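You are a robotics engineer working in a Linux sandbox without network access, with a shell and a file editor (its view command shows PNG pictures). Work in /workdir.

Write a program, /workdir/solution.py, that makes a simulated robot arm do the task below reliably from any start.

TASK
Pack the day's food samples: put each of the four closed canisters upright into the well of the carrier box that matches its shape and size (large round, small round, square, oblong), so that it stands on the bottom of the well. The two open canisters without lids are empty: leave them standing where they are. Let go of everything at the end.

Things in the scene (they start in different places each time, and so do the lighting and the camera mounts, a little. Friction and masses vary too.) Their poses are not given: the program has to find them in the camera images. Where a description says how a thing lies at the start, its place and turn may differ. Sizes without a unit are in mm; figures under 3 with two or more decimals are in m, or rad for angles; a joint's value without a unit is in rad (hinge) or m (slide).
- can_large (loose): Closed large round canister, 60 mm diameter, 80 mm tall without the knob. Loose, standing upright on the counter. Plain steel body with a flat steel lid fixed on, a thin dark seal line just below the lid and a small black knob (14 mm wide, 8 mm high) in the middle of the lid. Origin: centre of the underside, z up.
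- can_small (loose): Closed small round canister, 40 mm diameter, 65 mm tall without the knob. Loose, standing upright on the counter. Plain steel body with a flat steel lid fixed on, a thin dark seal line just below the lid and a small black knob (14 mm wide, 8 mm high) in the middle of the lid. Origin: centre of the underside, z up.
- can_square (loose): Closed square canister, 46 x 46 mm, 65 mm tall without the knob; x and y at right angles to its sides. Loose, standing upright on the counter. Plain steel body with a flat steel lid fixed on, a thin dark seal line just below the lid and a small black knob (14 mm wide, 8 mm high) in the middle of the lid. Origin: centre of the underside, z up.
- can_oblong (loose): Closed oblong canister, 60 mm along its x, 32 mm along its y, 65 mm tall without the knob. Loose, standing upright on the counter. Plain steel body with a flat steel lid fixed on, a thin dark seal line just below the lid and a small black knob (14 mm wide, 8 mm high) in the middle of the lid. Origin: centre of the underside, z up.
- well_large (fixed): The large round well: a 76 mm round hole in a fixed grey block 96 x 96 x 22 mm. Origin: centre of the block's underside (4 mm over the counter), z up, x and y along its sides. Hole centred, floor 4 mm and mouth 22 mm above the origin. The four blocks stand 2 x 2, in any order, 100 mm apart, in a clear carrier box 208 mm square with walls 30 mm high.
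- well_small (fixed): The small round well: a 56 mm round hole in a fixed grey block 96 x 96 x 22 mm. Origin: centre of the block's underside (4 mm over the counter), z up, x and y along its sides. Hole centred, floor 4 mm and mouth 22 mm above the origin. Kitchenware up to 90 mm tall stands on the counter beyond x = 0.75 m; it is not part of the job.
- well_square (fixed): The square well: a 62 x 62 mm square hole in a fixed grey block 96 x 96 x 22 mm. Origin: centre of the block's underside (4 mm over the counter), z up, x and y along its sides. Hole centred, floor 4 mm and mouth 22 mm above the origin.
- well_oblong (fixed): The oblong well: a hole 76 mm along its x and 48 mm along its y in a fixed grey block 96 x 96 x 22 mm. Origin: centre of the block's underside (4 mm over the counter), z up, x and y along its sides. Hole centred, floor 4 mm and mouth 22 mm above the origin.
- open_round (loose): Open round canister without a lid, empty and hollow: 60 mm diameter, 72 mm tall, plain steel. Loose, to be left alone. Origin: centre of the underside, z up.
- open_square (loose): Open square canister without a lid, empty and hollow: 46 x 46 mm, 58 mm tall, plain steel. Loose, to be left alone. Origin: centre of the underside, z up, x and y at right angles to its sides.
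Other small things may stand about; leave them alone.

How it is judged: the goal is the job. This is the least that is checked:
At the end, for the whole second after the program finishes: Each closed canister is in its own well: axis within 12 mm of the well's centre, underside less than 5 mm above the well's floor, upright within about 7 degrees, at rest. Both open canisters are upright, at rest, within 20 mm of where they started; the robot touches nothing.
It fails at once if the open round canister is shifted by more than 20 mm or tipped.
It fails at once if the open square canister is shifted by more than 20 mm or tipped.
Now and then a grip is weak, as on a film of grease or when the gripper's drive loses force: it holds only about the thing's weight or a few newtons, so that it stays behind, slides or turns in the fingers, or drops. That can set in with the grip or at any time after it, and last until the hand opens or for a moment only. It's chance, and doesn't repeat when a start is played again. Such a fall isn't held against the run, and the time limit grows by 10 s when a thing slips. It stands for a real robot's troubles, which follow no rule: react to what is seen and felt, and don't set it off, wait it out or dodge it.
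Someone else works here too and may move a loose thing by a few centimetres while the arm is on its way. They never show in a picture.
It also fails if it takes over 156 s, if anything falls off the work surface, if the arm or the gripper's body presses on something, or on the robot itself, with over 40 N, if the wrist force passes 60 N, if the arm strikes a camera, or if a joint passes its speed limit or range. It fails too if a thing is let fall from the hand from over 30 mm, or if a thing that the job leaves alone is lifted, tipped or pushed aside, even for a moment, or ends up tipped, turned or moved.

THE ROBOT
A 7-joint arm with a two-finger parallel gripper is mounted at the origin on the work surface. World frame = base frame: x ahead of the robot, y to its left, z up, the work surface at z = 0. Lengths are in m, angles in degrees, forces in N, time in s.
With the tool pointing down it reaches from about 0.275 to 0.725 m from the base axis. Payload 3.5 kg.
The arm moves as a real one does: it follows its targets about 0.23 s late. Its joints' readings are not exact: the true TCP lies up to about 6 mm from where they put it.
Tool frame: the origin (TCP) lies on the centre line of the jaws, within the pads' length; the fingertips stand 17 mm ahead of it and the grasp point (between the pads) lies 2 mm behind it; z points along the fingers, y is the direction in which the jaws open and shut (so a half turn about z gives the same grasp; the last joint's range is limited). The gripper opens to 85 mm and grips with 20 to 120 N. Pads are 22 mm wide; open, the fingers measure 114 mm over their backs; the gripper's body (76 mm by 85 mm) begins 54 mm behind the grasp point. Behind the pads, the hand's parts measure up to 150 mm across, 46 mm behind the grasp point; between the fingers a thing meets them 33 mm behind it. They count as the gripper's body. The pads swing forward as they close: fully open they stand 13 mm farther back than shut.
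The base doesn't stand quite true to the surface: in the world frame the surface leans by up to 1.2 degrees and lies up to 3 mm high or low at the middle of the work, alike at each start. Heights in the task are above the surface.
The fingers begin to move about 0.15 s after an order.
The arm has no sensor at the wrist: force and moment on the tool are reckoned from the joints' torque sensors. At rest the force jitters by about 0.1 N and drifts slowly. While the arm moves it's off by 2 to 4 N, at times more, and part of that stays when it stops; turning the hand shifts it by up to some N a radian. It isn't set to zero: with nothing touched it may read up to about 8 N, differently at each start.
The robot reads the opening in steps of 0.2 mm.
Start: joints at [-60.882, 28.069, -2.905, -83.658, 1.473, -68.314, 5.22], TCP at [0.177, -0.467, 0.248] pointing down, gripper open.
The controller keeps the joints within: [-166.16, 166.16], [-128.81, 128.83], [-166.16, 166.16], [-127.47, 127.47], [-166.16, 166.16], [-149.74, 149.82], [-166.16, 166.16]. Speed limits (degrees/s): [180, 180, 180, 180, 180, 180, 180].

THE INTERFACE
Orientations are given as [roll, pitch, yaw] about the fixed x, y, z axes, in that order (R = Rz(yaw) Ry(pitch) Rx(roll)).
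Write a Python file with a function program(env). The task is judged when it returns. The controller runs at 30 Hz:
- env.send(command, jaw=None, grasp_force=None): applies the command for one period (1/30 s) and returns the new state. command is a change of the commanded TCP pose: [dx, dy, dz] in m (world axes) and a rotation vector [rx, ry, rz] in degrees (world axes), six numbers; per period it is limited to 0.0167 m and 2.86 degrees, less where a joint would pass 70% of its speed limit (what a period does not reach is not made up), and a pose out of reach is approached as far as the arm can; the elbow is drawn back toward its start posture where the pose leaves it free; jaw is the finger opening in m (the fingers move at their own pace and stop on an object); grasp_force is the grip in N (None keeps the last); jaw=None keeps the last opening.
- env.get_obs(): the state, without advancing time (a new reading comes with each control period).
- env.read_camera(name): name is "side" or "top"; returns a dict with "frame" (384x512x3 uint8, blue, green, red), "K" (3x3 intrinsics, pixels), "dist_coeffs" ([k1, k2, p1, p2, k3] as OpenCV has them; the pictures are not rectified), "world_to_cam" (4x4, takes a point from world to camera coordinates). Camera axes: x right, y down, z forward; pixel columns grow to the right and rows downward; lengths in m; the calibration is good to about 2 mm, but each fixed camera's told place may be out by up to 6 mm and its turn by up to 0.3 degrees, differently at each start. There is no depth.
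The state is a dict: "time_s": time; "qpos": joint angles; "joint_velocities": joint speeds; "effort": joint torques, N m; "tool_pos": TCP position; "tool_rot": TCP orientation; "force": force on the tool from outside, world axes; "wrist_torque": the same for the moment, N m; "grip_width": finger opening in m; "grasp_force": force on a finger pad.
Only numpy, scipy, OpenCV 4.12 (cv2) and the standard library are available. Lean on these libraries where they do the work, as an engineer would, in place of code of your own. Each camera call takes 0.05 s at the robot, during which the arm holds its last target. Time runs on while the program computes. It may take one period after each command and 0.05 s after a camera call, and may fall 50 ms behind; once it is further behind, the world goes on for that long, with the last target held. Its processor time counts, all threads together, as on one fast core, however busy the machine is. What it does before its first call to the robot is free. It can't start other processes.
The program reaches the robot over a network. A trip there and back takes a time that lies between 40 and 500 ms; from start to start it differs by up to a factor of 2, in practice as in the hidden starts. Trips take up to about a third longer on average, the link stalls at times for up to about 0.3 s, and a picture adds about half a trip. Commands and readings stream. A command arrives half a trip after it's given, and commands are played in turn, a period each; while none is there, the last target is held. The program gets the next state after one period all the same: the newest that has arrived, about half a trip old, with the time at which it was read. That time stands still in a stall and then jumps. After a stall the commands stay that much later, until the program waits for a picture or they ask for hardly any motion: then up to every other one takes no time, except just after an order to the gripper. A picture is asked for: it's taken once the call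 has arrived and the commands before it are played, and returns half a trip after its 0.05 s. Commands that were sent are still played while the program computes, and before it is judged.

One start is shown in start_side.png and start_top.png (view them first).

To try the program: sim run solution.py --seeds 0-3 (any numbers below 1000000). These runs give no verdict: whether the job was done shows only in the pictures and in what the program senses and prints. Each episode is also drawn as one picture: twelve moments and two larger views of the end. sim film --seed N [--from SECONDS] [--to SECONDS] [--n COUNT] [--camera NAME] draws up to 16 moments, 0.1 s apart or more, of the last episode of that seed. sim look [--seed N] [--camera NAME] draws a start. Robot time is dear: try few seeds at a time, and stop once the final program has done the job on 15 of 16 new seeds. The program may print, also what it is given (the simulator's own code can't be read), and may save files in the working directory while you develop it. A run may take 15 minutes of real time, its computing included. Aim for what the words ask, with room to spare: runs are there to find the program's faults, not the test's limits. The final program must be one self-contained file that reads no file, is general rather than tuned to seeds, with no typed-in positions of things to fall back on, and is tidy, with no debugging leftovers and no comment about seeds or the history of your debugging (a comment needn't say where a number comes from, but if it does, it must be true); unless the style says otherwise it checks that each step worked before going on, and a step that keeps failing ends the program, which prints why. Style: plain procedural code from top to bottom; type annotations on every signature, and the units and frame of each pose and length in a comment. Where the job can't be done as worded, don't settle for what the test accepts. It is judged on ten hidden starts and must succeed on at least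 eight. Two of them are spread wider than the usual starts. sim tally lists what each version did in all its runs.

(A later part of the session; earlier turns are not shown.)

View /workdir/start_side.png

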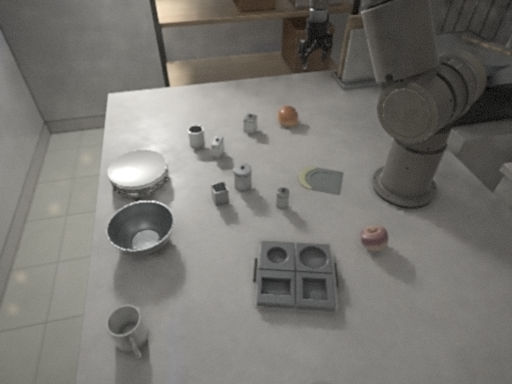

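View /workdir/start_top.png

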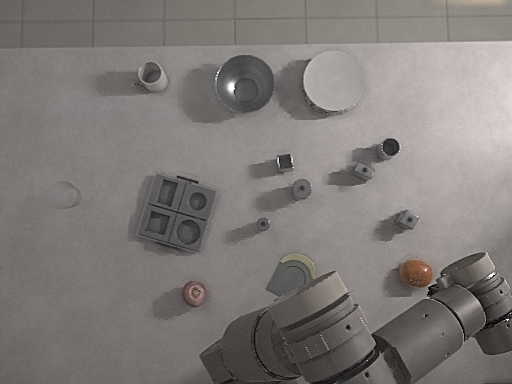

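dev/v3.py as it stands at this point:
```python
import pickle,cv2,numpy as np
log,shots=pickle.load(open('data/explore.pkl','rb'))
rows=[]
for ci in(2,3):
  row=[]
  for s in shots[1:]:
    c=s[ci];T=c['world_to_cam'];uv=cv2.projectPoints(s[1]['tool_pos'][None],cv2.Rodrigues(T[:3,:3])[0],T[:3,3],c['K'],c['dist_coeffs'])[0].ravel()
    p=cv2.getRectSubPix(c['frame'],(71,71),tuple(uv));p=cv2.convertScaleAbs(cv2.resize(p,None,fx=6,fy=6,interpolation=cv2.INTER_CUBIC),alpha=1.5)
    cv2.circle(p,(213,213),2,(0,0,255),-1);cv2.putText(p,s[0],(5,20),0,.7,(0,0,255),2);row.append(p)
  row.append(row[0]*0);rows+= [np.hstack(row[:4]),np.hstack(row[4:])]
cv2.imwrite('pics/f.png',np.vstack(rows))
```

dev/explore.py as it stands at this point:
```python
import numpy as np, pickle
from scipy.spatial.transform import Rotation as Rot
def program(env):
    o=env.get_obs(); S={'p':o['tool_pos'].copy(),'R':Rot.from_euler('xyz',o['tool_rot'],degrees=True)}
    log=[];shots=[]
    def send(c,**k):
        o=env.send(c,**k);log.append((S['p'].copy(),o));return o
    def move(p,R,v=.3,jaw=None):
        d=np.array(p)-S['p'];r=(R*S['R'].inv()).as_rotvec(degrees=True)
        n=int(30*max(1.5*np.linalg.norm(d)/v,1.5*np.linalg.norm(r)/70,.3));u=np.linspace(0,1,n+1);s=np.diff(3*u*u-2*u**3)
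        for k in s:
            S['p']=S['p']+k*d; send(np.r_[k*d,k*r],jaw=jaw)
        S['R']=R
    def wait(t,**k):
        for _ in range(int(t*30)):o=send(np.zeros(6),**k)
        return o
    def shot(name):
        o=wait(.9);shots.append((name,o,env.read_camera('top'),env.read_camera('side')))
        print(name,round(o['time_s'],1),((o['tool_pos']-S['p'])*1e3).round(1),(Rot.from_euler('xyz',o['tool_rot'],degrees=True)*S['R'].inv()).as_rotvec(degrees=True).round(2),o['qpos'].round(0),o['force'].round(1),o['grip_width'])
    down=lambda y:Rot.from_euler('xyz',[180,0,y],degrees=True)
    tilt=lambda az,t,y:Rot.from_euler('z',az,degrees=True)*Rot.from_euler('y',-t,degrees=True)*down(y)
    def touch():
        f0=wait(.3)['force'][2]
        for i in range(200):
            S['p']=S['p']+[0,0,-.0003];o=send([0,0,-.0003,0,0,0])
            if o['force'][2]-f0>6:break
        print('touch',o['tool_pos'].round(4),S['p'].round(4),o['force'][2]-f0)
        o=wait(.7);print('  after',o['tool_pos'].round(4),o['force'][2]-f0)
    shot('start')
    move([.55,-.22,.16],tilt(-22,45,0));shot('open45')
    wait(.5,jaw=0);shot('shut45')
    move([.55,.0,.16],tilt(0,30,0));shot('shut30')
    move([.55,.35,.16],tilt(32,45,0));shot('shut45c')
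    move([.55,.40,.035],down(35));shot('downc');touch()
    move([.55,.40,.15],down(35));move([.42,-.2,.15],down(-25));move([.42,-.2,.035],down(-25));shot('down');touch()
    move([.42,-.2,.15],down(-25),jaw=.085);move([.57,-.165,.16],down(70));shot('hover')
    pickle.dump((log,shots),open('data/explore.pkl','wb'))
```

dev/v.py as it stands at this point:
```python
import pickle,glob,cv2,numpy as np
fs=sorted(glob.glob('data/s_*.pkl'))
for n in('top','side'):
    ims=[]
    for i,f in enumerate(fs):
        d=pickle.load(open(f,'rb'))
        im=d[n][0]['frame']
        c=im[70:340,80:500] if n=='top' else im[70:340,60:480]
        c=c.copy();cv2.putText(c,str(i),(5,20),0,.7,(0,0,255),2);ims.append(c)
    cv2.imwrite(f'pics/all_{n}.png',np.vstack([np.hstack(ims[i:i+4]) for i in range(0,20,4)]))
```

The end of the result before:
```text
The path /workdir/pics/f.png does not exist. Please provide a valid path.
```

```bash
cd /workdir; python3 - <<'E'
s=open('dev/explore.py').read()
a=s.index("    def touch");b=s.index("    shot('start')")
s=s[:a]+'''    def touch():
        f0=wait(.3)['force'][2];n0=len(log)
        for i in range(300):
            S['p']=S['p']+[0,0,-.0002];o=send([0,0,-.0002,0,0,0])
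            if o['force'][2]-f0>4:break
        print('touch',o['tool_pos'].round(4),S['p'].round(4),o['force'][2]-f0)
        S['p']=S['p']+[0,0,.003];send([0,0,.003,0,0,0])
        o=wait(.7);print(np.round([l[1]['force'][2]-f0 for l in log[n0:]],1).tolist())
'''+s[b:]
s=s.replace("[.55,.40,.035]","[.55,.40,.027]").replace("[.42,-.2,.035]","[.42,-.2,.022]").replace("o['grip_width'])\n","o['grip_width']);\n",1)
s=s.replace("shot('hover')","shot('hover')")
open('dev/explore.py','w').write(s)
E
sim run dev/explore.py --seeds 0; python3 dev/v3.py
```

View /workdir/pics/f.png

```text
seed 0: ran (32.37 s)
  peaks (forces smoothed over 0.04 s; joint_speed as a share of its limit): {'wrist_N': 30.71, 'joint_speed': 0.58}
  printed:
    start 0.8 [-0. -0.  0.] [-0. -0. -0.] [-61.  28.  -3. -84.   2. -68.   5.] [ 2.6  3.2 -5.9] 0.085324
    open45 4.6 [-0.3 -2.9  1.5] [-0.14 -0.28 -0.08] [ -10.   32.   -4. -121.   15.   18.   -7.] [ -1.9   1.8 -10.9] 0.085324
    shut45 6.6 [ 0.3 -3.   2.2] [-0.15 -0.36 -0.08] [ -11.   31.   -3. -121.   17.   18.   -9.] [ -2.4   1.8 -11.7] 0.0
    shut30 9.2 [ 0.3 -3.4  2.3] [-0.04 -0.39 -0.1 ] [  19.   30.  -14. -111.   18.  -10.   -9.] [-5.3 -1.1 -9.6] 0.0
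    shut45c 12.4 [ 0.4 -3.3  2.3] [ 0.19 -0.34 -0.08] [  42.   35.   -4. -110.   21.   11.  -14.] [ -4.7  -3.1 -11.9] 0.0
    downc 14.9 [ 1.  -2.3  2.7] [ 0.25 -0.47 -0.04] [ 40.  65.   1. -52.  -1. -63.   6.] [-7.5 -5.4 -7.1] 0.0
    touch [0.5503 0.3969 0.0221] [0.55   0.4    0.0174] 5.109119366828105
    [-0.0, 0.1, 0.1, -0.0, 0.1, 0.1, 0.1, 0.0, 0.2, 0.1, 0.0, 0.1, 0.4, 0.6, 0.5, 0.8, 0.9, 0.8, 0.6, 0.8, 0.6, 0.6, 0.7, 0.7, 0.7, 0.6, 0.6, 0.4, 0.4, 0.1, 0.3, 0.5, 0.7, 0.5, 0.4, 0.6, 0.9, 1.0, 1.4, 1.3, 1.1, 1.0, 1.1, 0.9, 0.8, 0.8, 0.9, 5.1, 3.7, 8.3, 7.6, 10.9, 11.3, 13.5, 14.6, 15.5, 13.2, 9.7, 6.7, 4.3, 2.7, 1.5, 0.5, 0.2, 0.2, 0.4, 0.5, 0.4, 0.5, 0.4]
    down 23.4 [ 0.6 -3.   2.6] [-0.21 -0.37 -0.06] [ -13.   47.   -9. -100.   11.  -34.   -3.] [-4.   2.9 -5.3] 0.0
    touch [ 0.4203 -0.2031  0.0171] [ 0.42   -0.2     0.0124] 8.05321322639049
    [0.0, 0.2, 0.2, 0.2, 0.3, 0.1, 0.2, 0.2, 0.2, 0.5, 0.3, 0.4, 0.5, 0.6, 0.4, 0.5, 0.3, 0.4, 0.3, 0.4, 0.3, 0.4, 0.4, 0.5, 0.2, 0.1, 0.2, -0.3, -0.2, -0.1, 0.3, 0.2, -0.1, 0.2, 0.2, 0.2, 0.7, 0.8, 0.8, 0.8, 0.9, 0.9, 1.1, 1.5, 1.6, 1.7, 1.5, 8.1, 8.0, 13.7, 15.6, 19.9, 22.7, 26.3, 29.3, 31.0, 31.3, 31.5, 31.6, 31.1, 27.1, 24.3, 21.7, 20.7, 19.6, 18.9, 18.4, 18.0, 17.6, 17.4]
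    hover 30.1 [ 0.1 -3.3  2.2] [ 0.31 -0.17 -0.1 ] [-20.  40.  14. -77. -10. -64. -74.] [-6.6 -8.3 -6.2] 0.084992
seed 0 drawn, picture: /workdir/pics/film_22_0.png
1 run
```

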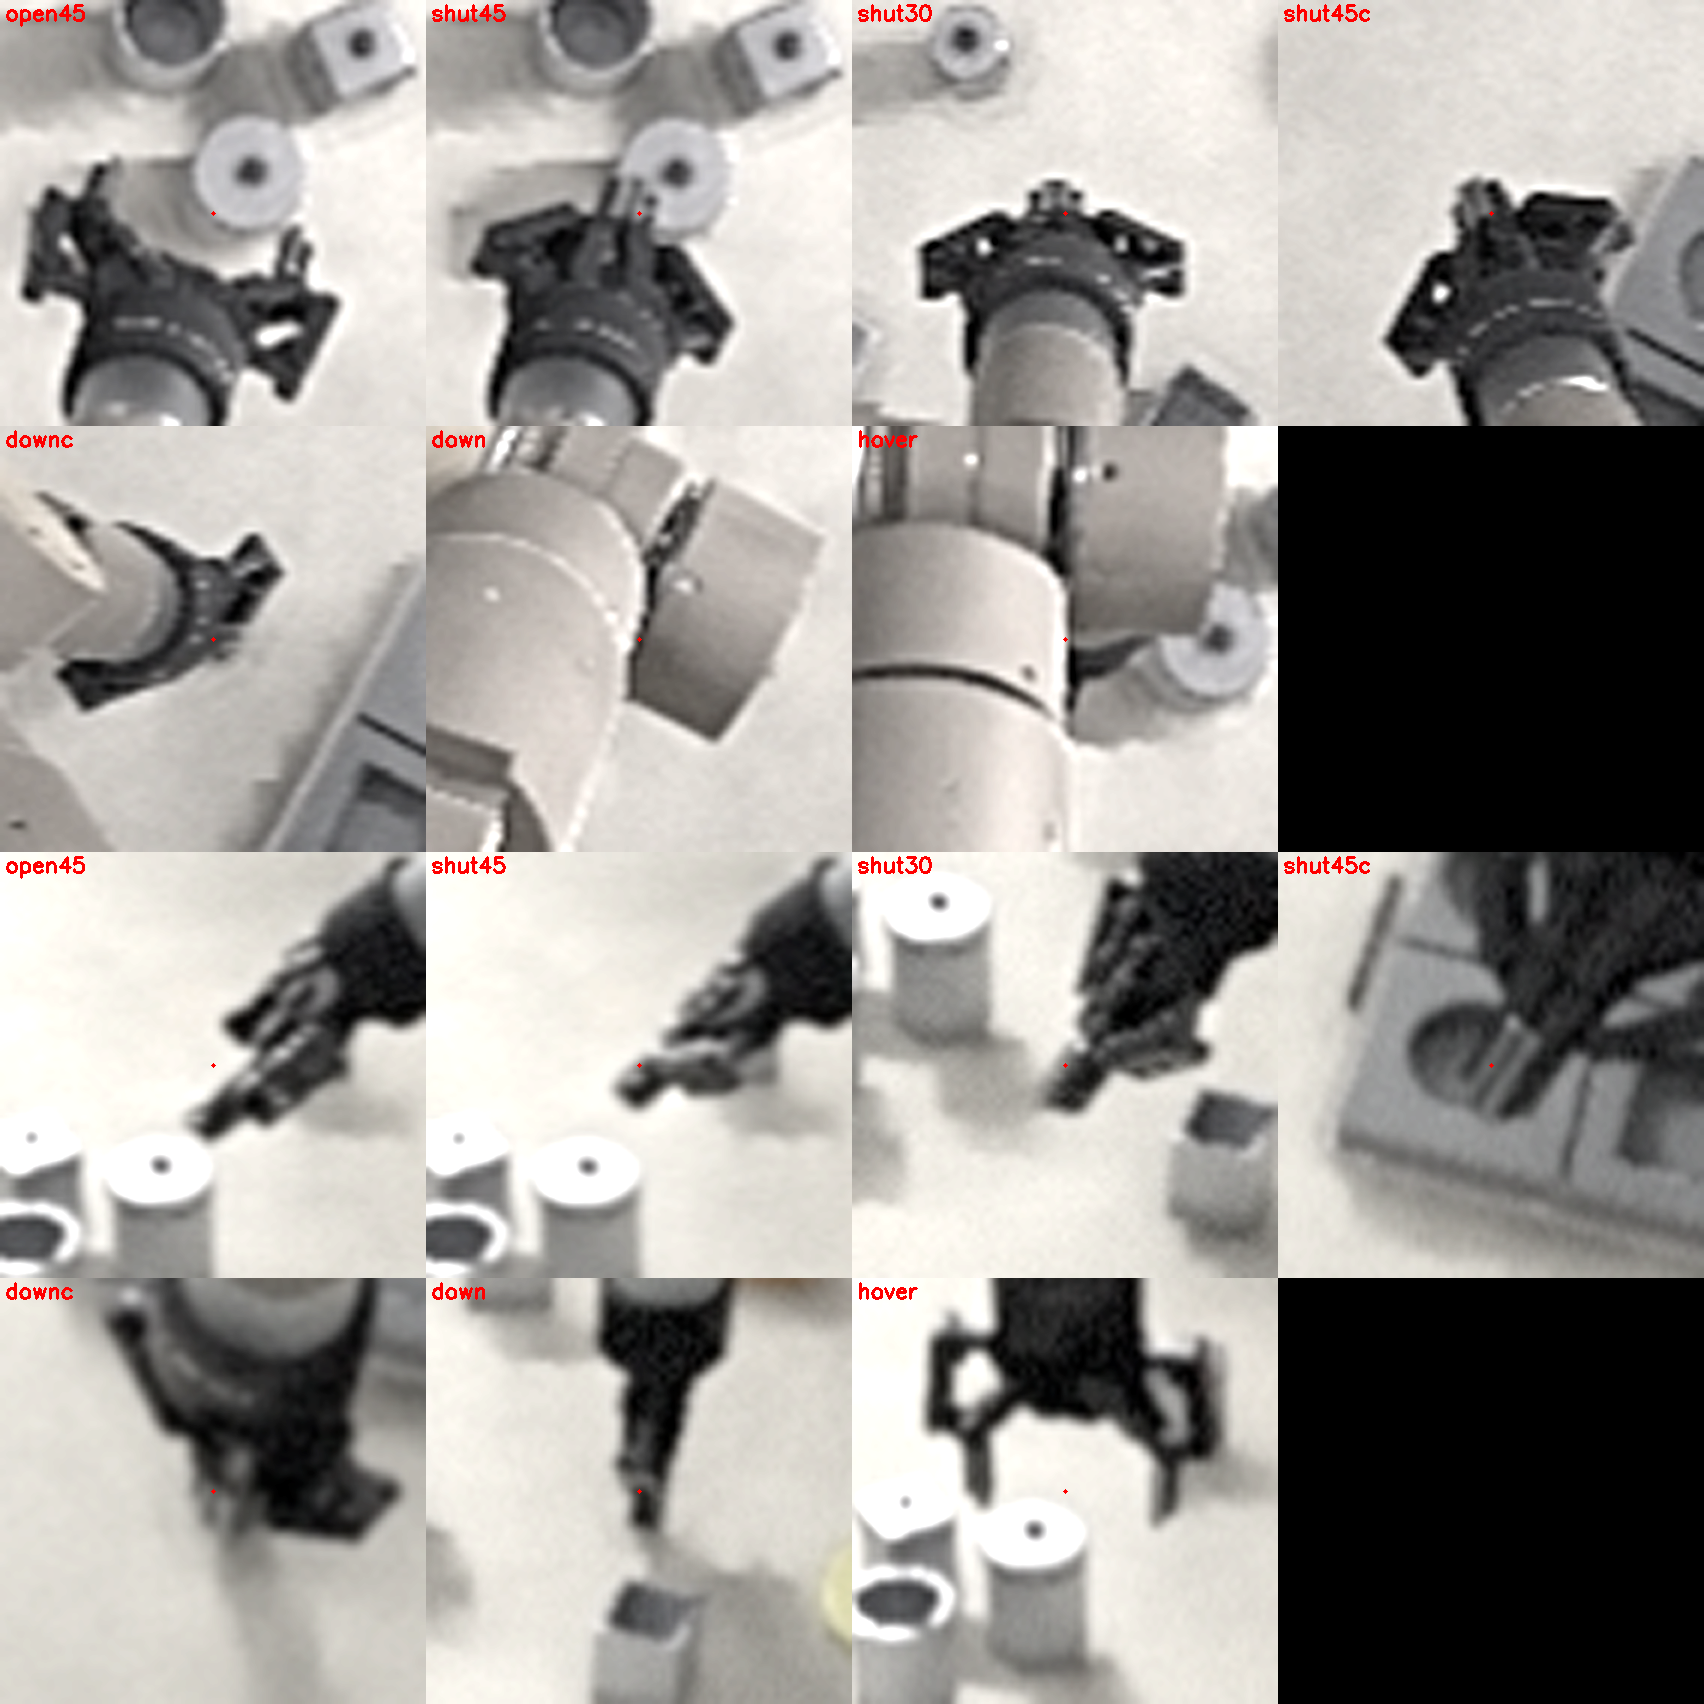

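```bash
cd /workdir; cat > dev/p1_head.py <<'E'
"""Pack four closed canisters into the matching wells of a carrier box.

The two fixed cameras are first calibrated against the arm's own fingertips. Then, until all four
canisters are seen standing in their wells: survey the counter, pick a canister, carry it around
the others and set it down by touch.

Units and frames, unless a comment says otherwise: lengths in m, angles in rad, forces in N, times
in s, poses in the world (base) frame. A thing's own frame has its origin in the middle of its
underside and z up. Pixels are those of the rectified, enlarged pictures made by `take_view`.
"""
import itertools
from typing import Any

import cv2
import numpy as np
from scipy.ndimage import gaussian_filter1d
from scipy.optimize import least_squares, linear_sum_assignment
from scipy.sparse.csgraph import dijkstra
from scipy.spatial.transform import Rotation

Array = np.ndarray
Record = dict[str, Any]

# Canisters: is it round, and its extent along its own x, y, z (m, without the knob).
SHAPES = {
    "large": (True, 0.060, 0.060, 0.080),
    "small": (True, 0.040, 0.040, 0.065),
    "square": (False, 0.046, 0.046, 0.065),
    "oblong": (False, 0.060, 0.032, 0.065),
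    "open round": (True, 0.060, 0.060, 0.072),
    "open square": (False, 0.046, 0.046, 0.058),
}
CLOSED = ("large", "small", "square", "oblong")
KNOB_HEIGHT = 0.008  # m

# Carrier (m; heights above the counter).
WELL_PLAY = 0.016  # a well is this much wider than its canister
WELL_PITCH = 0.100
WELL_FLOOR = 0.008
WELL_MOUTH = 0.026
CARRIER_SIDE = 0.208
CARRIER_WALL = 0.030

# Part of the counter that is searched (m, world): distance from the base axis, and limits of x.
SEARCH_RADII = (0.26, 0.78)
SEARCH_X = (0.20, 0.76)

ZOOM = 2  # pictures are enlarged by this factor for sub-pixel sampling
UP = np.array([0.0, 0.0, 1.0])
E
cat > dev/p2_vision.py <<'E'


# ---------------------------------------------------------------- geometry

def turn(yaw: float) -> Rotation:
    """Rotation by `yaw` (rad) about z."""
    return Rotation.from_rotvec(yaw * UP)


def grid(*axes: Any) -> Array:
    """All combinations of the values along the axes, one per row."""
    return np.stack(np.meshgrid(*axes, indexing="ij"), axis=-1).reshape(-1, len(axes))


def span(reach: float, step: float) -> Array:
    """Values `step` apart from -reach to reach, zero included."""
    count = round(reach / step)
    return step * np.arange(-count, count + 1)


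def symmetry(name: str) -> float:
    """Smallest turn about z (rad) that leaves a canister looking the same; 0 if it is round."""
    is_round, length, width, _ = SHAPES[name]
    return 0.0 if is_round else np.pi / 2 if length == width else np.pi


def outline(is_round: bool, length: float, width: float) -> Array:
    """Corners of a circle or rectangle at z = 0, anticlockwise (m, own frame)."""
    if is_round:
        angles = np.linspace(0, 2 * np.pi, 32, endpoint=False)
        return np.c_[np.cos(angles), np.sin(angles), 0 * angles] * length / 2
    return np.array([[1, 1, 0], [-1, 1, 0], [-1, -1, 0], [1, -1, 0]]) * [length / 2, width / 2, 0]


def ring(corners: Array) -> Array:
    """Segments (n, 2, 3) that join the corners into a loop."""
    return np.stack([corners, np.roll(corners, -1, axis=0)], axis=1)


def subdivide(segments: Array, step: float = 0.005) -> Array:
    """The segments (n, 2, 3), cut into pieces about `step` (m) long."""
    along = segments[:, 1] - segments[:, 0]
    counts = np.maximum(1, np.round(np.linalg.norm(along, axis=1) / step)).astype(int)
    owner = np.repeat(np.arange(len(segments)), counts)
    index = np.arange(counts.sum()) - np.repeat(np.cumsum(counts) - counts, counts)
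    piece = (along / counts[:, None])[owner]
    start = segments[owner, 0] + index[:, None] * piece
    return np.stack([start, start + piece], axis=1)


def visible_edges(name: str, eye: Array) -> Array:
    """Edge pieces (n, 2, 3) of a canister that show from `eye` (m, both in its own frame)."""
    is_round, length, width, height = SHAPES[name]
    base = ring(outline(is_round, length, width))
    normals = np.cross(base[:, 1] - base[:, 0], UP)
    facing = np.sum(normals * (eye - base[:, 0]), axis=1) > 0
    before = np.roll(facing, 1)
    feet = base[facing ^ before if is_round else facing | before, 0]
    return subdivide(np.concatenate([
        base[facing | (eye[2] < 0)],
        base[facing | (eye[2] > height)] + height * UP,
        np.stack([feet, feet + height * UP], axis=1)]))


# ---------------------------------------------------------------- pictures

def take_view(env: Any, camera: str, correction: Array) -> Record:
    """Take a picture and derive the maps that models are matched against."""
    shot = env.read_camera(camera)
    intrinsics = np.diag([ZOOM, ZOOM, 1.0]) @ shot["K"]
    size = tuple(ZOOM * n for n in shot["frame"].shape[1::-1])
    maps = cv2.initUndistortRectifyMap(
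        shot["K"], shot["dist_coeffs"], None, intrinsics, size, cv2.CV_32FC1)
    colour = cv2.remap(shot["frame"], *maps, cv2.INTER_CUBIC, borderMode=cv2.BORDER_REPLICATE)
    grey = cv2.cvtColor(colour, cv2.COLOR_BGR2GRAY).astype(np.float32)
    level = cv2.GaussianBlur(np.log(grey + 20), (0, 0), 1.0)
    # Edges as vectors of twice the gradient's angle, so that their polarity doesn't matter.
    strength, angle = cv2.cartToPolar(
        cv2.Sobel(level, -1, 1, 0, scale=1 / 8), cv2.Sobel(level, -1, 0, 1, scale=1 / 8))
    edges = cv2.merge(cv2.polarToCart(strength / (strength + 0.025), 2 * angle))
    # A knob is a spot that is darker than everything on a ring around it.
    smooth = cv2.GaussianBlur(level, (0, 0), 1.3)
    around = cv2.circle(np.zeros((15, 15), np.uint8), (7, 7), 7, 1)
    view = {
        "colour": colour, "grey": grey, "intrinsics": intrinsics, "told": shot["world_to_cam"],
        "edges": cv2.GaussianBlur(edges, (0, 0), 0.8),
        "knobs": np.clip(cv2.erode(smooth, around) - smooth, 0, None),
    }
    return corrected(view, correction)


def corrected(view: Record, correction: Array) -> Record:
    """The view with its camera moved: rotation vector (rad) and shift (m) in the camera frame."""
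    pose = Rotation.from_rotvec(correction[:3]).as_matrix() @ view["told"][:3]
    pose[:, 3] += correction[3:]
    return {**view, "matrix": view["intrinsics"] @ pose, "eye": -pose[:, :3].T @ pose[:, 3]}


def project(view: Record, points: Array) -> Array:
    """Pixels (..., 2) of world points (..., 3)."""
    image = points @ view["matrix"][:, :3].T + view["matrix"][:, 3]
    return image[..., :2] / image[..., 2:]


def unproject(view: Record, pixels: Array, height: float) -> Array:
    """World points (n, 3) at z = `height` (m) that show at the pixels (n, 2)."""
    rays = np.c_[pixels, np.ones(len(pixels))] @ np.linalg.inv(view["matrix"][:, :3]).T
    return view["eye"] + rays * (height - view["eye"][2]) / rays[:, 2:]


def sample(image: Array, pixels: Array) -> Array:
    """Interpolated values of an image at pixels (rows, columns, 2)."""
    return cv2.remap(image, pixels.astype(np.float32), None, cv2.INTER_LINEAR)


def edge_match(view: Record, pieces: Array, places: Array) -> Array:
    """How well edge pieces (n, 2, 3; world axes) show when moved to each place (m, 3): -1 to 1."""
    ends = project(view, pieces + places.mean(axis=0))
    along = ends[:, 1] - ends[:, 0]
    lengths = np.linalg.norm(along, axis=1)
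    angle = 2 * np.arctan2(along[:, 0], -along[:, 1])
    weights = np.c_[np.cos(angle), np.sin(angle)] * lengths[:, None] / lengths.sum()
    found = sample(view["edges"], project(view, places[:, None] + pieces.mean(axis=1)))
    return found.reshape(len(places), -1) @ weights.ravel()


def in_search_area(points: Array) -> Array:
    """Which world points (n, 3) lie over the searched part of the counter."""
    radius = np.hypot(points[:, 0], points[:, 1])
    return ((SEARCH_RADII[0] < radius) & (radius < SEARCH_RADII[1])
            & (SEARCH_X[0] < points[:, 0]) & (points[:, 0] < SEARCH_X[1]))


def search_grid(step: float) -> Array:
    """World points at z = 0, `step` (m) apart, that cover the search area."""
    points = grid(np.arange(*SEARCH_X, step), span(SEARCH_RADII[1], step), [0.0])
    return points[in_search_area(points)]


def best_peaks(places: Array, scores: Array, count: int, spacing: float) -> list[int]:
    """Indices of the best-scoring places that are at least `spacing` (m) apart."""
    scores = scores.astype(float)
    peaks = []
    while len(peaks) < count and np.isfinite(scores).any():
        peaks.append(int(np.argmax(scores)))
        scores[np.linalg.norm(places - places[peaks[-1]], axis=1) < spacing] = -np.inf
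    return peaks


# ---------------------------------------------------------------- finding the carrier

def well_mouth(name: str, centre: Array, yaw: float) -> Array:
    """Edge pieces (n, 2, 3) of the mouth of a well standing at `centre`, turned by `yaw`."""
    is_round, length, width, _ = SHAPES[name]
    corners = turn(yaw).apply(outline(is_round, length + WELL_PLAY, width + WELL_PLAY))
    return subdivide(ring(corners + centre + WELL_MOUTH * UP))


def find_carrier(views: list[Record]) -> Record:
    """The carrier's pose and that of each well; positions lie on the counter, under the middles."""
    top = views[0]
    seats = grid([-0.5, 0.5], [-0.5, 0.5], [0.0]) * WELL_PITCH  # m, carrier frame
    blocks = np.concatenate([subdivide(ring(outline(False, WELL_PITCH, WELL_PITCH) + seat), 0.012)
                             for seat in seats]) + WELL_MOUTH * UP

    # Its outline and the joints between its blocks, among the places darker than their surroundings.
    places = search_grid(0.005)
    shade = cv2.blur(top["grey"], (100, 100)) / cv2.blur(top["grey"], (200, 200))
    places = places[np.argsort(sample(shade, project(top, places)[None])[0])[:1500]]
    yaws = np.radians(np.arange(0, 90, 3))
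    scores = np.array([edge_match(top, blocks @ turn(yaw).as_matrix().T, places) for yaw in yaws])
    row, column = np.unravel_index(scores.argmax(), scores.shape)
    centre, yaw = places[column], yaws[row]

    # Which well is in which seat, and which way the oblong one lies.
    nearby = grid(span(0.006, 0.002), span(0.006, 0.002), [0.0])
    scores = np.array([[[
        sum(edge_match(view, well_mouth(name, seat, yaw + quarter), centre + nearby).max()
            for view in views)
        for quarter in (0, np.pi / 2)] for seat in turn(yaw).apply(seats)] for name in CLOSED])
    _, order = linear_sum_assignment(scores.max(axis=2), maximize=True)
    layout = {name: (seats[seat], scores[i, seat].argmax() * np.pi / 2)
              for i, (name, seat) in enumerate(zip(CLOSED, order))}

    # The four mouths together give the exact pose.
    mouths = np.concatenate([well_mouth(name, *layout[name]) for name in CLOSED])
    for reach, step, yaw_step in ((0.006, 0.002, 0.015), (0.0015, 0.0005, 0.005)):
        places = centre + grid(span(reach, step), span(reach, step), span(2 * reach, 2 * step))
        yaws = yaw + span(2 * yaw_step, yaw_step)
        scores = np.array([np.mean([edge_match(view, mouths @ turn(a).as_matrix().T, places)
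                                    for view in views], axis=0) for a in yaws])
        row, column = np.unravel_index(scores.argmax(), scores.shape)
        centre, yaw = places[column], yaws[row]
    wells = {name: {"pos": centre + turn(yaw).apply(seat), "yaw": yaw + quarter}
             for name, (seat, quarter) in layout.items()}
    return {"pos": centre, "yaw": yaw, "wells": wells, "score": scores.max()}


def over_carrier(carrier: Record, points: Array, margin: float) -> Array:
    """Which world points (..., 3) lie over the carrier, grown by `margin` (m) on each side."""
    local = (points - carrier["pos"]) @ turn(carrier["yaw"]).as_matrix()
    return np.abs(local[..., :2]).max(axis=-1) < CARRIER_SIDE / 2 + margin


# ---------------------------------------------------------------- finding the canisters

def can_match(views: list[Record], name: str, rot: Rotation, places: Array) -> Array:
    """How well a canister with orientation `rot` shows at each place (m, 3), mean over the views."""
    matrix = rot.as_matrix()
    knob = matrix[:, 2] * (SHAPES[name][3] + 0.7 * KNOB_HEIGHT)
    total = np.zeros(len(places))
    for view in views:
        eye = (view["eye"] - places.mean(axis=0)) @ matrix
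        total += edge_match(view, visible_edges(name, eye) @ matrix.T, places)
        if name in CLOSED:
            darkness = sample(view["knobs"], project(view, places + knob)[None])[0]
            total += 0.3 * darkness / (darkness + 0.2)
    return total / len(views)


def best_pose(views: list[Record], name: str, rots: list[Rotation], places: Array) -> Record:
    """The best of all combinations of the orientations and places (m, 3) for a canister."""
    scores = np.array([can_match(views, name, rot, places) for rot in rots])
    row, column = np.unravel_index(scores.argmax(), scores.shape)
    return {"name": name, "pos": places[column], "rot": rots[row], "score": scores.max()}


def upright_turns(name: str, step: float) -> list[Rotation]:
    """The distinguishable orientations of a standing canister, `step` (rad) apart."""
    return [turn(yaw) for yaw in np.arange(0, max(symmetry(name), step) - 1e-6, step)]


def refine_can(views: list[Record], can: Record) -> Record:
    """The pose of a standing canister, searched finely around the given one."""
    rots = [turn(a) * can["rot"] for a in (span(0.12, 0.04) if symmetry(can["name"]) else [0.0])]
    offsets = grid(span(0.003, 0.001), span(0.003, 0.001), span(0.003, 0.0015))
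    return best_pose(views, can["name"], rots, can["pos"] + offsets)


def knob_pixels(top: Record, count: int) -> Array:
    """Pixels (n, 2) of the most knob-like spots over the search area."""
    darkness = top["knobs"]
    rows, columns = np.nonzero((darkness > 0.08) & (darkness == cv2.dilate(darkness, np.ones((9, 9)))))
    pixels = np.c_[columns, rows][np.argsort(-darkness[rows, columns])]
    return pixels[in_search_area(unproject(top, pixels, SHAPES["small"][3]))][:count]


def find_closed(views: list[Record]) -> dict[str, Record]:
    """Poses of the closed canisters that are seen standing, each under a knob of its own."""
    pixels = knob_pixels(views[0], 7)
    nearby = grid(span(0.0015, 0.0015), span(0.0015, 0.0015), [0.0])
    fits = []
    for name in CLOSED:
        knob = SHAPES[name][3] + 0.7 * KNOB_HEIGHT
        columns = np.stack([unproject(views[0], pixels, knob + z) - knob * UP
                            for z in np.arange(-0.009, 0.019, 0.003)], axis=1)
        fits.append([best_pose(views, name, upright_turns(name, np.radians(10)),
                               (column[:, None] + nearby).reshape(-1, 3)) for column in columns])
    scores = np.array([[fit["score"] for fit in row] for row in fits]).reshape(len(CLOSED), -1)
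    return {CLOSED[i]: refine_can(views, fits[i][j])
            for i, j in zip(*linear_sum_assignment(scores, maximize=True))}


def find_open(views: list[Record], carrier: Record, closed: dict[str, Record]) -> dict[str, Record]:
    """Poses of the two open canisters, away from the carrier and the closed ones."""
    top = views[0]
    places = search_grid(0.003)
    busy = cv2.blur(cv2.magnitude(*cv2.split(top["edges"])), (41, 41))
    busy = sample(busy, project(top, places[:, None] + SHAPES["open square"][3] * UP))[:, 0]
    free = (busy > 0.2) & ~over_carrier(carrier, places, 0.015)
    for can in closed.values():
        free &= np.linalg.norm((places - can["pos"])[:, :2], axis=1) > 0.04
    places = places[free]
    nearby = grid(span(0.004, 0.002), span(0.004, 0.002), span(0.009, 0.003))
    options = []
    for name in ("open round", "open square"):
        is_round, length, width, height = SHAPES[name]
        rim = subdivide(ring(outline(is_round, length - 0.003, width - 0.003))) + height * UP
        rots = upright_turns(name, np.radians(10))
        scores = np.max([edge_match(top, rim @ rot.as_matrix().T, places) for rot in rots], axis=0)
        options.append([best_pose(views, name, rots, places[i] + nearby)
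                        for i in best_peaks(places, scores, 4, 0.03)])
    pairs = [(a, b) for a, b in itertools.product(*options) if np.linalg.norm(a["pos"] - b["pos"]) > 0.04]
    pair = max(pairs, key=lambda ab: ab[0]["score"] + ab[1]["score"], default=())
    return {can["name"]: refine_can(views, can) for can in pair}
E
cat > dev/tv.py <<'E'
import pickle,glob,time,sys
exec(open('dev/p1_head.py').read()+open('dev/p2_vision.py').read())
cv2.setNumThreads(1)
class E:
    def __init__(s,d): s.d=d
    def read_camera(s,n): return s.d[n][0]
def draw(v,im,seg,col):
    for a in project(v,seg).mean(1): cv2.circle(im,tuple(int(x*16) for x in a),8,col,-1,cv2.LINE_AA,4)
def overlay(v,car,cans):
    im=cv2.convertScaleAbs(v['colour'],alpha=1.4)
    for n,w in car['wells'].items(): draw(v,im,well_mouth(n,w['pos'],w['yaw']),(0,255,255))
    for n,c in cans.items():
        M=c['rot'].as_matrix();draw(v,im,visible_edges(n,(v['eye']-c['pos'])@M)@M.T+c['pos'],(0,0,255) if n in CLOSED else (0,255,0))
    return im
if __name__=='__main__':
  ims=[[],[]]
  for i,f in enumerate(sorted(glob.glob('data/s_*.pkl'))):
    e=E(pickle.load(open(f,'rb')));t0=time.process_time()
    views=[take_view(e,n,np.zeros(6)) for n in('top','side')];t1=time.process_time()
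    # stand-in for the fingertip calibration: line the side camera up with the top one on the carrier
    car=find_carrier(views[:1]); t2=time.process_time()
    p=unproject(views[0],project(views[0],car['pos'][None]),0.004)[0];d=p-car['pos']
    m=np.concatenate([well_mouth(n,w['pos']+d,w['yaw']) for n,w in car['wells'].items()])
    g=grid(span(.02,.001),span(.02,.001),[0.]);o=g[edge_match(views[1],m,g).argmax()]
    views[1]=corrected(views[1],np.r_[0,0,0,views[1]['told'][:3,:3]@o])
    car=find_carrier(views);t3=time.process_time()
    cl=find_closed(views);t4=time.process_time();op=find_open(views,car,cl);t5=time.process_time()
    cans={**cl,**op}
    print(i,'car %.2f'%car['score'],car['pos'].round(3),(o*1e3).round(),' '.join('%s %.2f z%.0f'%(n[:2]+n[5:6],c['score'],c['pos'][2]*1e3) for n,c in cans.items()),np.round([t1-t0,t2-t1,t4-t3,t5-t4],2))
    ims[0].append(overlay(views[0],car,cans)[220:570,210:860]);ims[1].append(overlay(views[1],car,cans)[180:660,280:720])
  cv2.imwrite('pics/o0.png',np.vstack([np.hstack(ims[0][i:i+3]) for i in range(0,12,3)]))
  cv2.imwrite('pics/o1.png',np.vstack([np.hstack(ims[0][i:i+3]) for i in range(11,20,3)]))
E
OMP_NUM_THREADS=1 python3 dev/tv.py
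```

View /workdir/pics/o0.png

```text
Traceback (most recent call last):
  File "/workdir/dev/tv.py", line 27, in <module>
    cl=find_closed(views);t4=time.process_time();op=find_open(views,car,cl);t5=time.process_time()
                                                    ~~~~~~~~~^^^^^^^^^^^^^^
  File "<string>", line 318, in find_open
  File "<string>", line 162, in sample
cv2.error: OpenCV(4.12.0) /io/opencv/modules/imgproc/src/imgwarp.cpp:1713: error: (-215:Assertion failed) dst.cols < SHRT_MAX && dst.rows < SHRT_MAX && src.cols < SHRT_MAX && src.rows < SHRT_MAX in function 'remap'
```

```text
The path /workdir/pics/o0.png does not exist. Please provide a valid path.
```

```bash
cd /workdir; sed -i 's/places = search_grid(0.003)/places = search_grid(0.0045)/' dev/p2_vision.py; OMP_NUM_THREADS=1 python3 dev/tv.py
```

View /workdir/pics/o0.png

View /workdir/pics/o1.png

```text
0 car 0.67 [0.465 0.236 0.005] [-5.  2.  0.] la 0.72 z-6 sm 0.71 z-3 sqe 0.56 z-9 obg 0.65 z-7 opr 0.47 z-12 ops 0.45 z-2 [0.41 0.82 0.98 0.64]
1 car 0.64 [0.476 0.33  0.003] [  5. -10.   0.] la 0.74 z-6 sm 0.71 z-3 sqe 0.57 z-8 obg 0.60 z-3 opr 0.58 z3 ops 0.54 z-5 [0.2  0.62 0.72 0.44]
2 car 0.62 [0.516 0.139 0.004] [3. 9. 0.] la 0.76 z-0 sm 0.59 z-6 sqe 0.45 z-1 obg 0.51 z-1 opr 0.45 z-12 ops 0.34 z-2 [0.16 0.52 0.72 0.44]
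3 car 0.61 [0.474 0.238 0.004] [6. 4. 0.] la 0.64 z-6 sm 0.58 z-6 sqe 0.62 z-3 obg 0.63 z-9 opr 0.44 z-12 ops 0.42 z2 [0.17 0.73 0.86 0.37]
4 car 0.68 [0.462 0.323 0.004] [1. 1. 0.] la 0.69 z-4 sm 0.72 z-3 sqe 0.65 z-9 obg 0.54 z-6 opr 0.54 z-8 ops 0.25 z-2 [0.19 0.79 0.63 0.38]
5 car 0.67 [0.519 0.219 0.005] [0. 8. 0.] la 0.72 z-0 sm 0.60 z3 sqe 0.65 z2 obg 0.41 z2 opr 0.47 z2 ops 0.41 z-5 [0.12 0.61 0.86 0.39]
6 car 0.67 [0.559 0.138 0.004] [ 5. 11.  0.] la 0.69 z-0 sm 0.63 z2 sqe 0.52 z0 obg 0.62 z-1 opr 0.49 z2 ops 0.39 z3 [0.13 0.56 0.8  0.62]
7 car 0.64 [0.617 0.16  0.004] [-4. 12.  0.] la 0.68 z-6 sm 0.66 z-5 sqe 0.65 z-12 obg 0.52 z-3 opr 0.49 z-8 ops 0.40 z-2 [0.12 0.67 0.87 0.6 ]
8 car 0.66 [0.453 0.33  0.004] [-4. -3.  0.] la 0.64 z-4 sm 0.69 z-3 sqe 0.62 z0 obg 0.48 z3 opr 0.43 z5 ops 0.44 z-3 [0.17 0.65 0.85 0.6 ]
9 car 0.68 [0.566 0.16  0.004] [3. 7. 0.] la 0.70 z-0 sm 0.64 z2 sqe 0.65 z3 obg 0.59 z0 opr 0.53 z-8 ops 0.36 z-9 [0.15 0.68 0.84 0.63]
10 car 0.60 [0.502 0.17  0.004] [0. 9. 0.] la 0.61 z-6 sm 0.51 z-3 sqe 0.50 z-6 obg 0.56 z-3 opr 0.45 z-2 ops 0.46 z-9 [0.17 0.73 0.74 0.44]
11 car 0.60 [0.608 0.164 0.004] [14.  2.  0.] la 0.74 z5 sm 0.61 z3 sqe 0.61 z-1 obg 0.50 z-3 opr 0.37 z0 ops 0.37 z3 [0.16 0.56 0.76 0.42]
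12 car 0.67 [0.477 0.304 0.004] [-2. -2.  0.] la 0.51 z-5 sm 0.44 z-5 sqe 0.52 z-7 obg 0.49 z-8 opr 0.49 z3 ops 0.39 z-3 [0.18 0.76 0.86 0.51]
13 car 0.61 [0.571 0.254 0.004] [-9. -2.  0.] la 0.60 z-0 sm 0.63 z4 sqe 0.59 z-2 obg 0.53 z-3 opr 0.51 z-2 ops 0.39 z-8 [0.17 0.7  1.   0.55]
14 car 0.64 [0.529 0.262 0.003] [ 6. -3.  0.] la 0.79 z2 sm 0.69 z-3 sqe 0.68 z2 obg 0.57 z-3 opr 0.53 z-5 ops 0.41 z-9 [0.19 0.78 0.79 0.57]
15 car 0.58 [0.537 0.318 0.004] [0. 2. 0.] la 0.66 z-7 sm 0.62 z-2 sqe 0.63 z0 obg 0.61 z-9 opr 0.51 z-2 ops 0.47 z0 [0.16 0.67 0.83 0.46]
16 car 0.66 [0.571 0.09  0.004] [ 9. -5.  0.] la 0.69 z1 sm 0.57 z-3 sqe 0.58 z2 obg 0.60 z5 opr 0.52 z5 ops 0.43 z0 [0.16 0.64 1.02 0.48]
17 car 0.67 [0.594 0.22  0.004] [8. 4. 0.] la 0.64 z-0 sm 0.57 z0 sqe 0.58 z0 obg 0.56 z-6 opr 0.56 z0 ops 0.43 z2 [0.17 0.69 0.92 0.44]
18 car 0.64 [0.434 0.286 0.004] [0. 5. 0.] la 0.68 z-9 sm 0.70 z-10 sqe 0.52 z-3 obg 0.54 z-7 opr 0.55 z-10 ops 0.30 z-12 [0.15 0.72 0.96 0.46]
19 car 0.66 [0.467 0.229 0.004] [ 4. -4.  0.] la 0.65 z-4 sm 0.68 z-2 sqe 0.67 z-2 obg 0.57 z-2 opr 0.53 z5 ops 0.52 z-5 [0.15 0.74 0.83 0.58]
```

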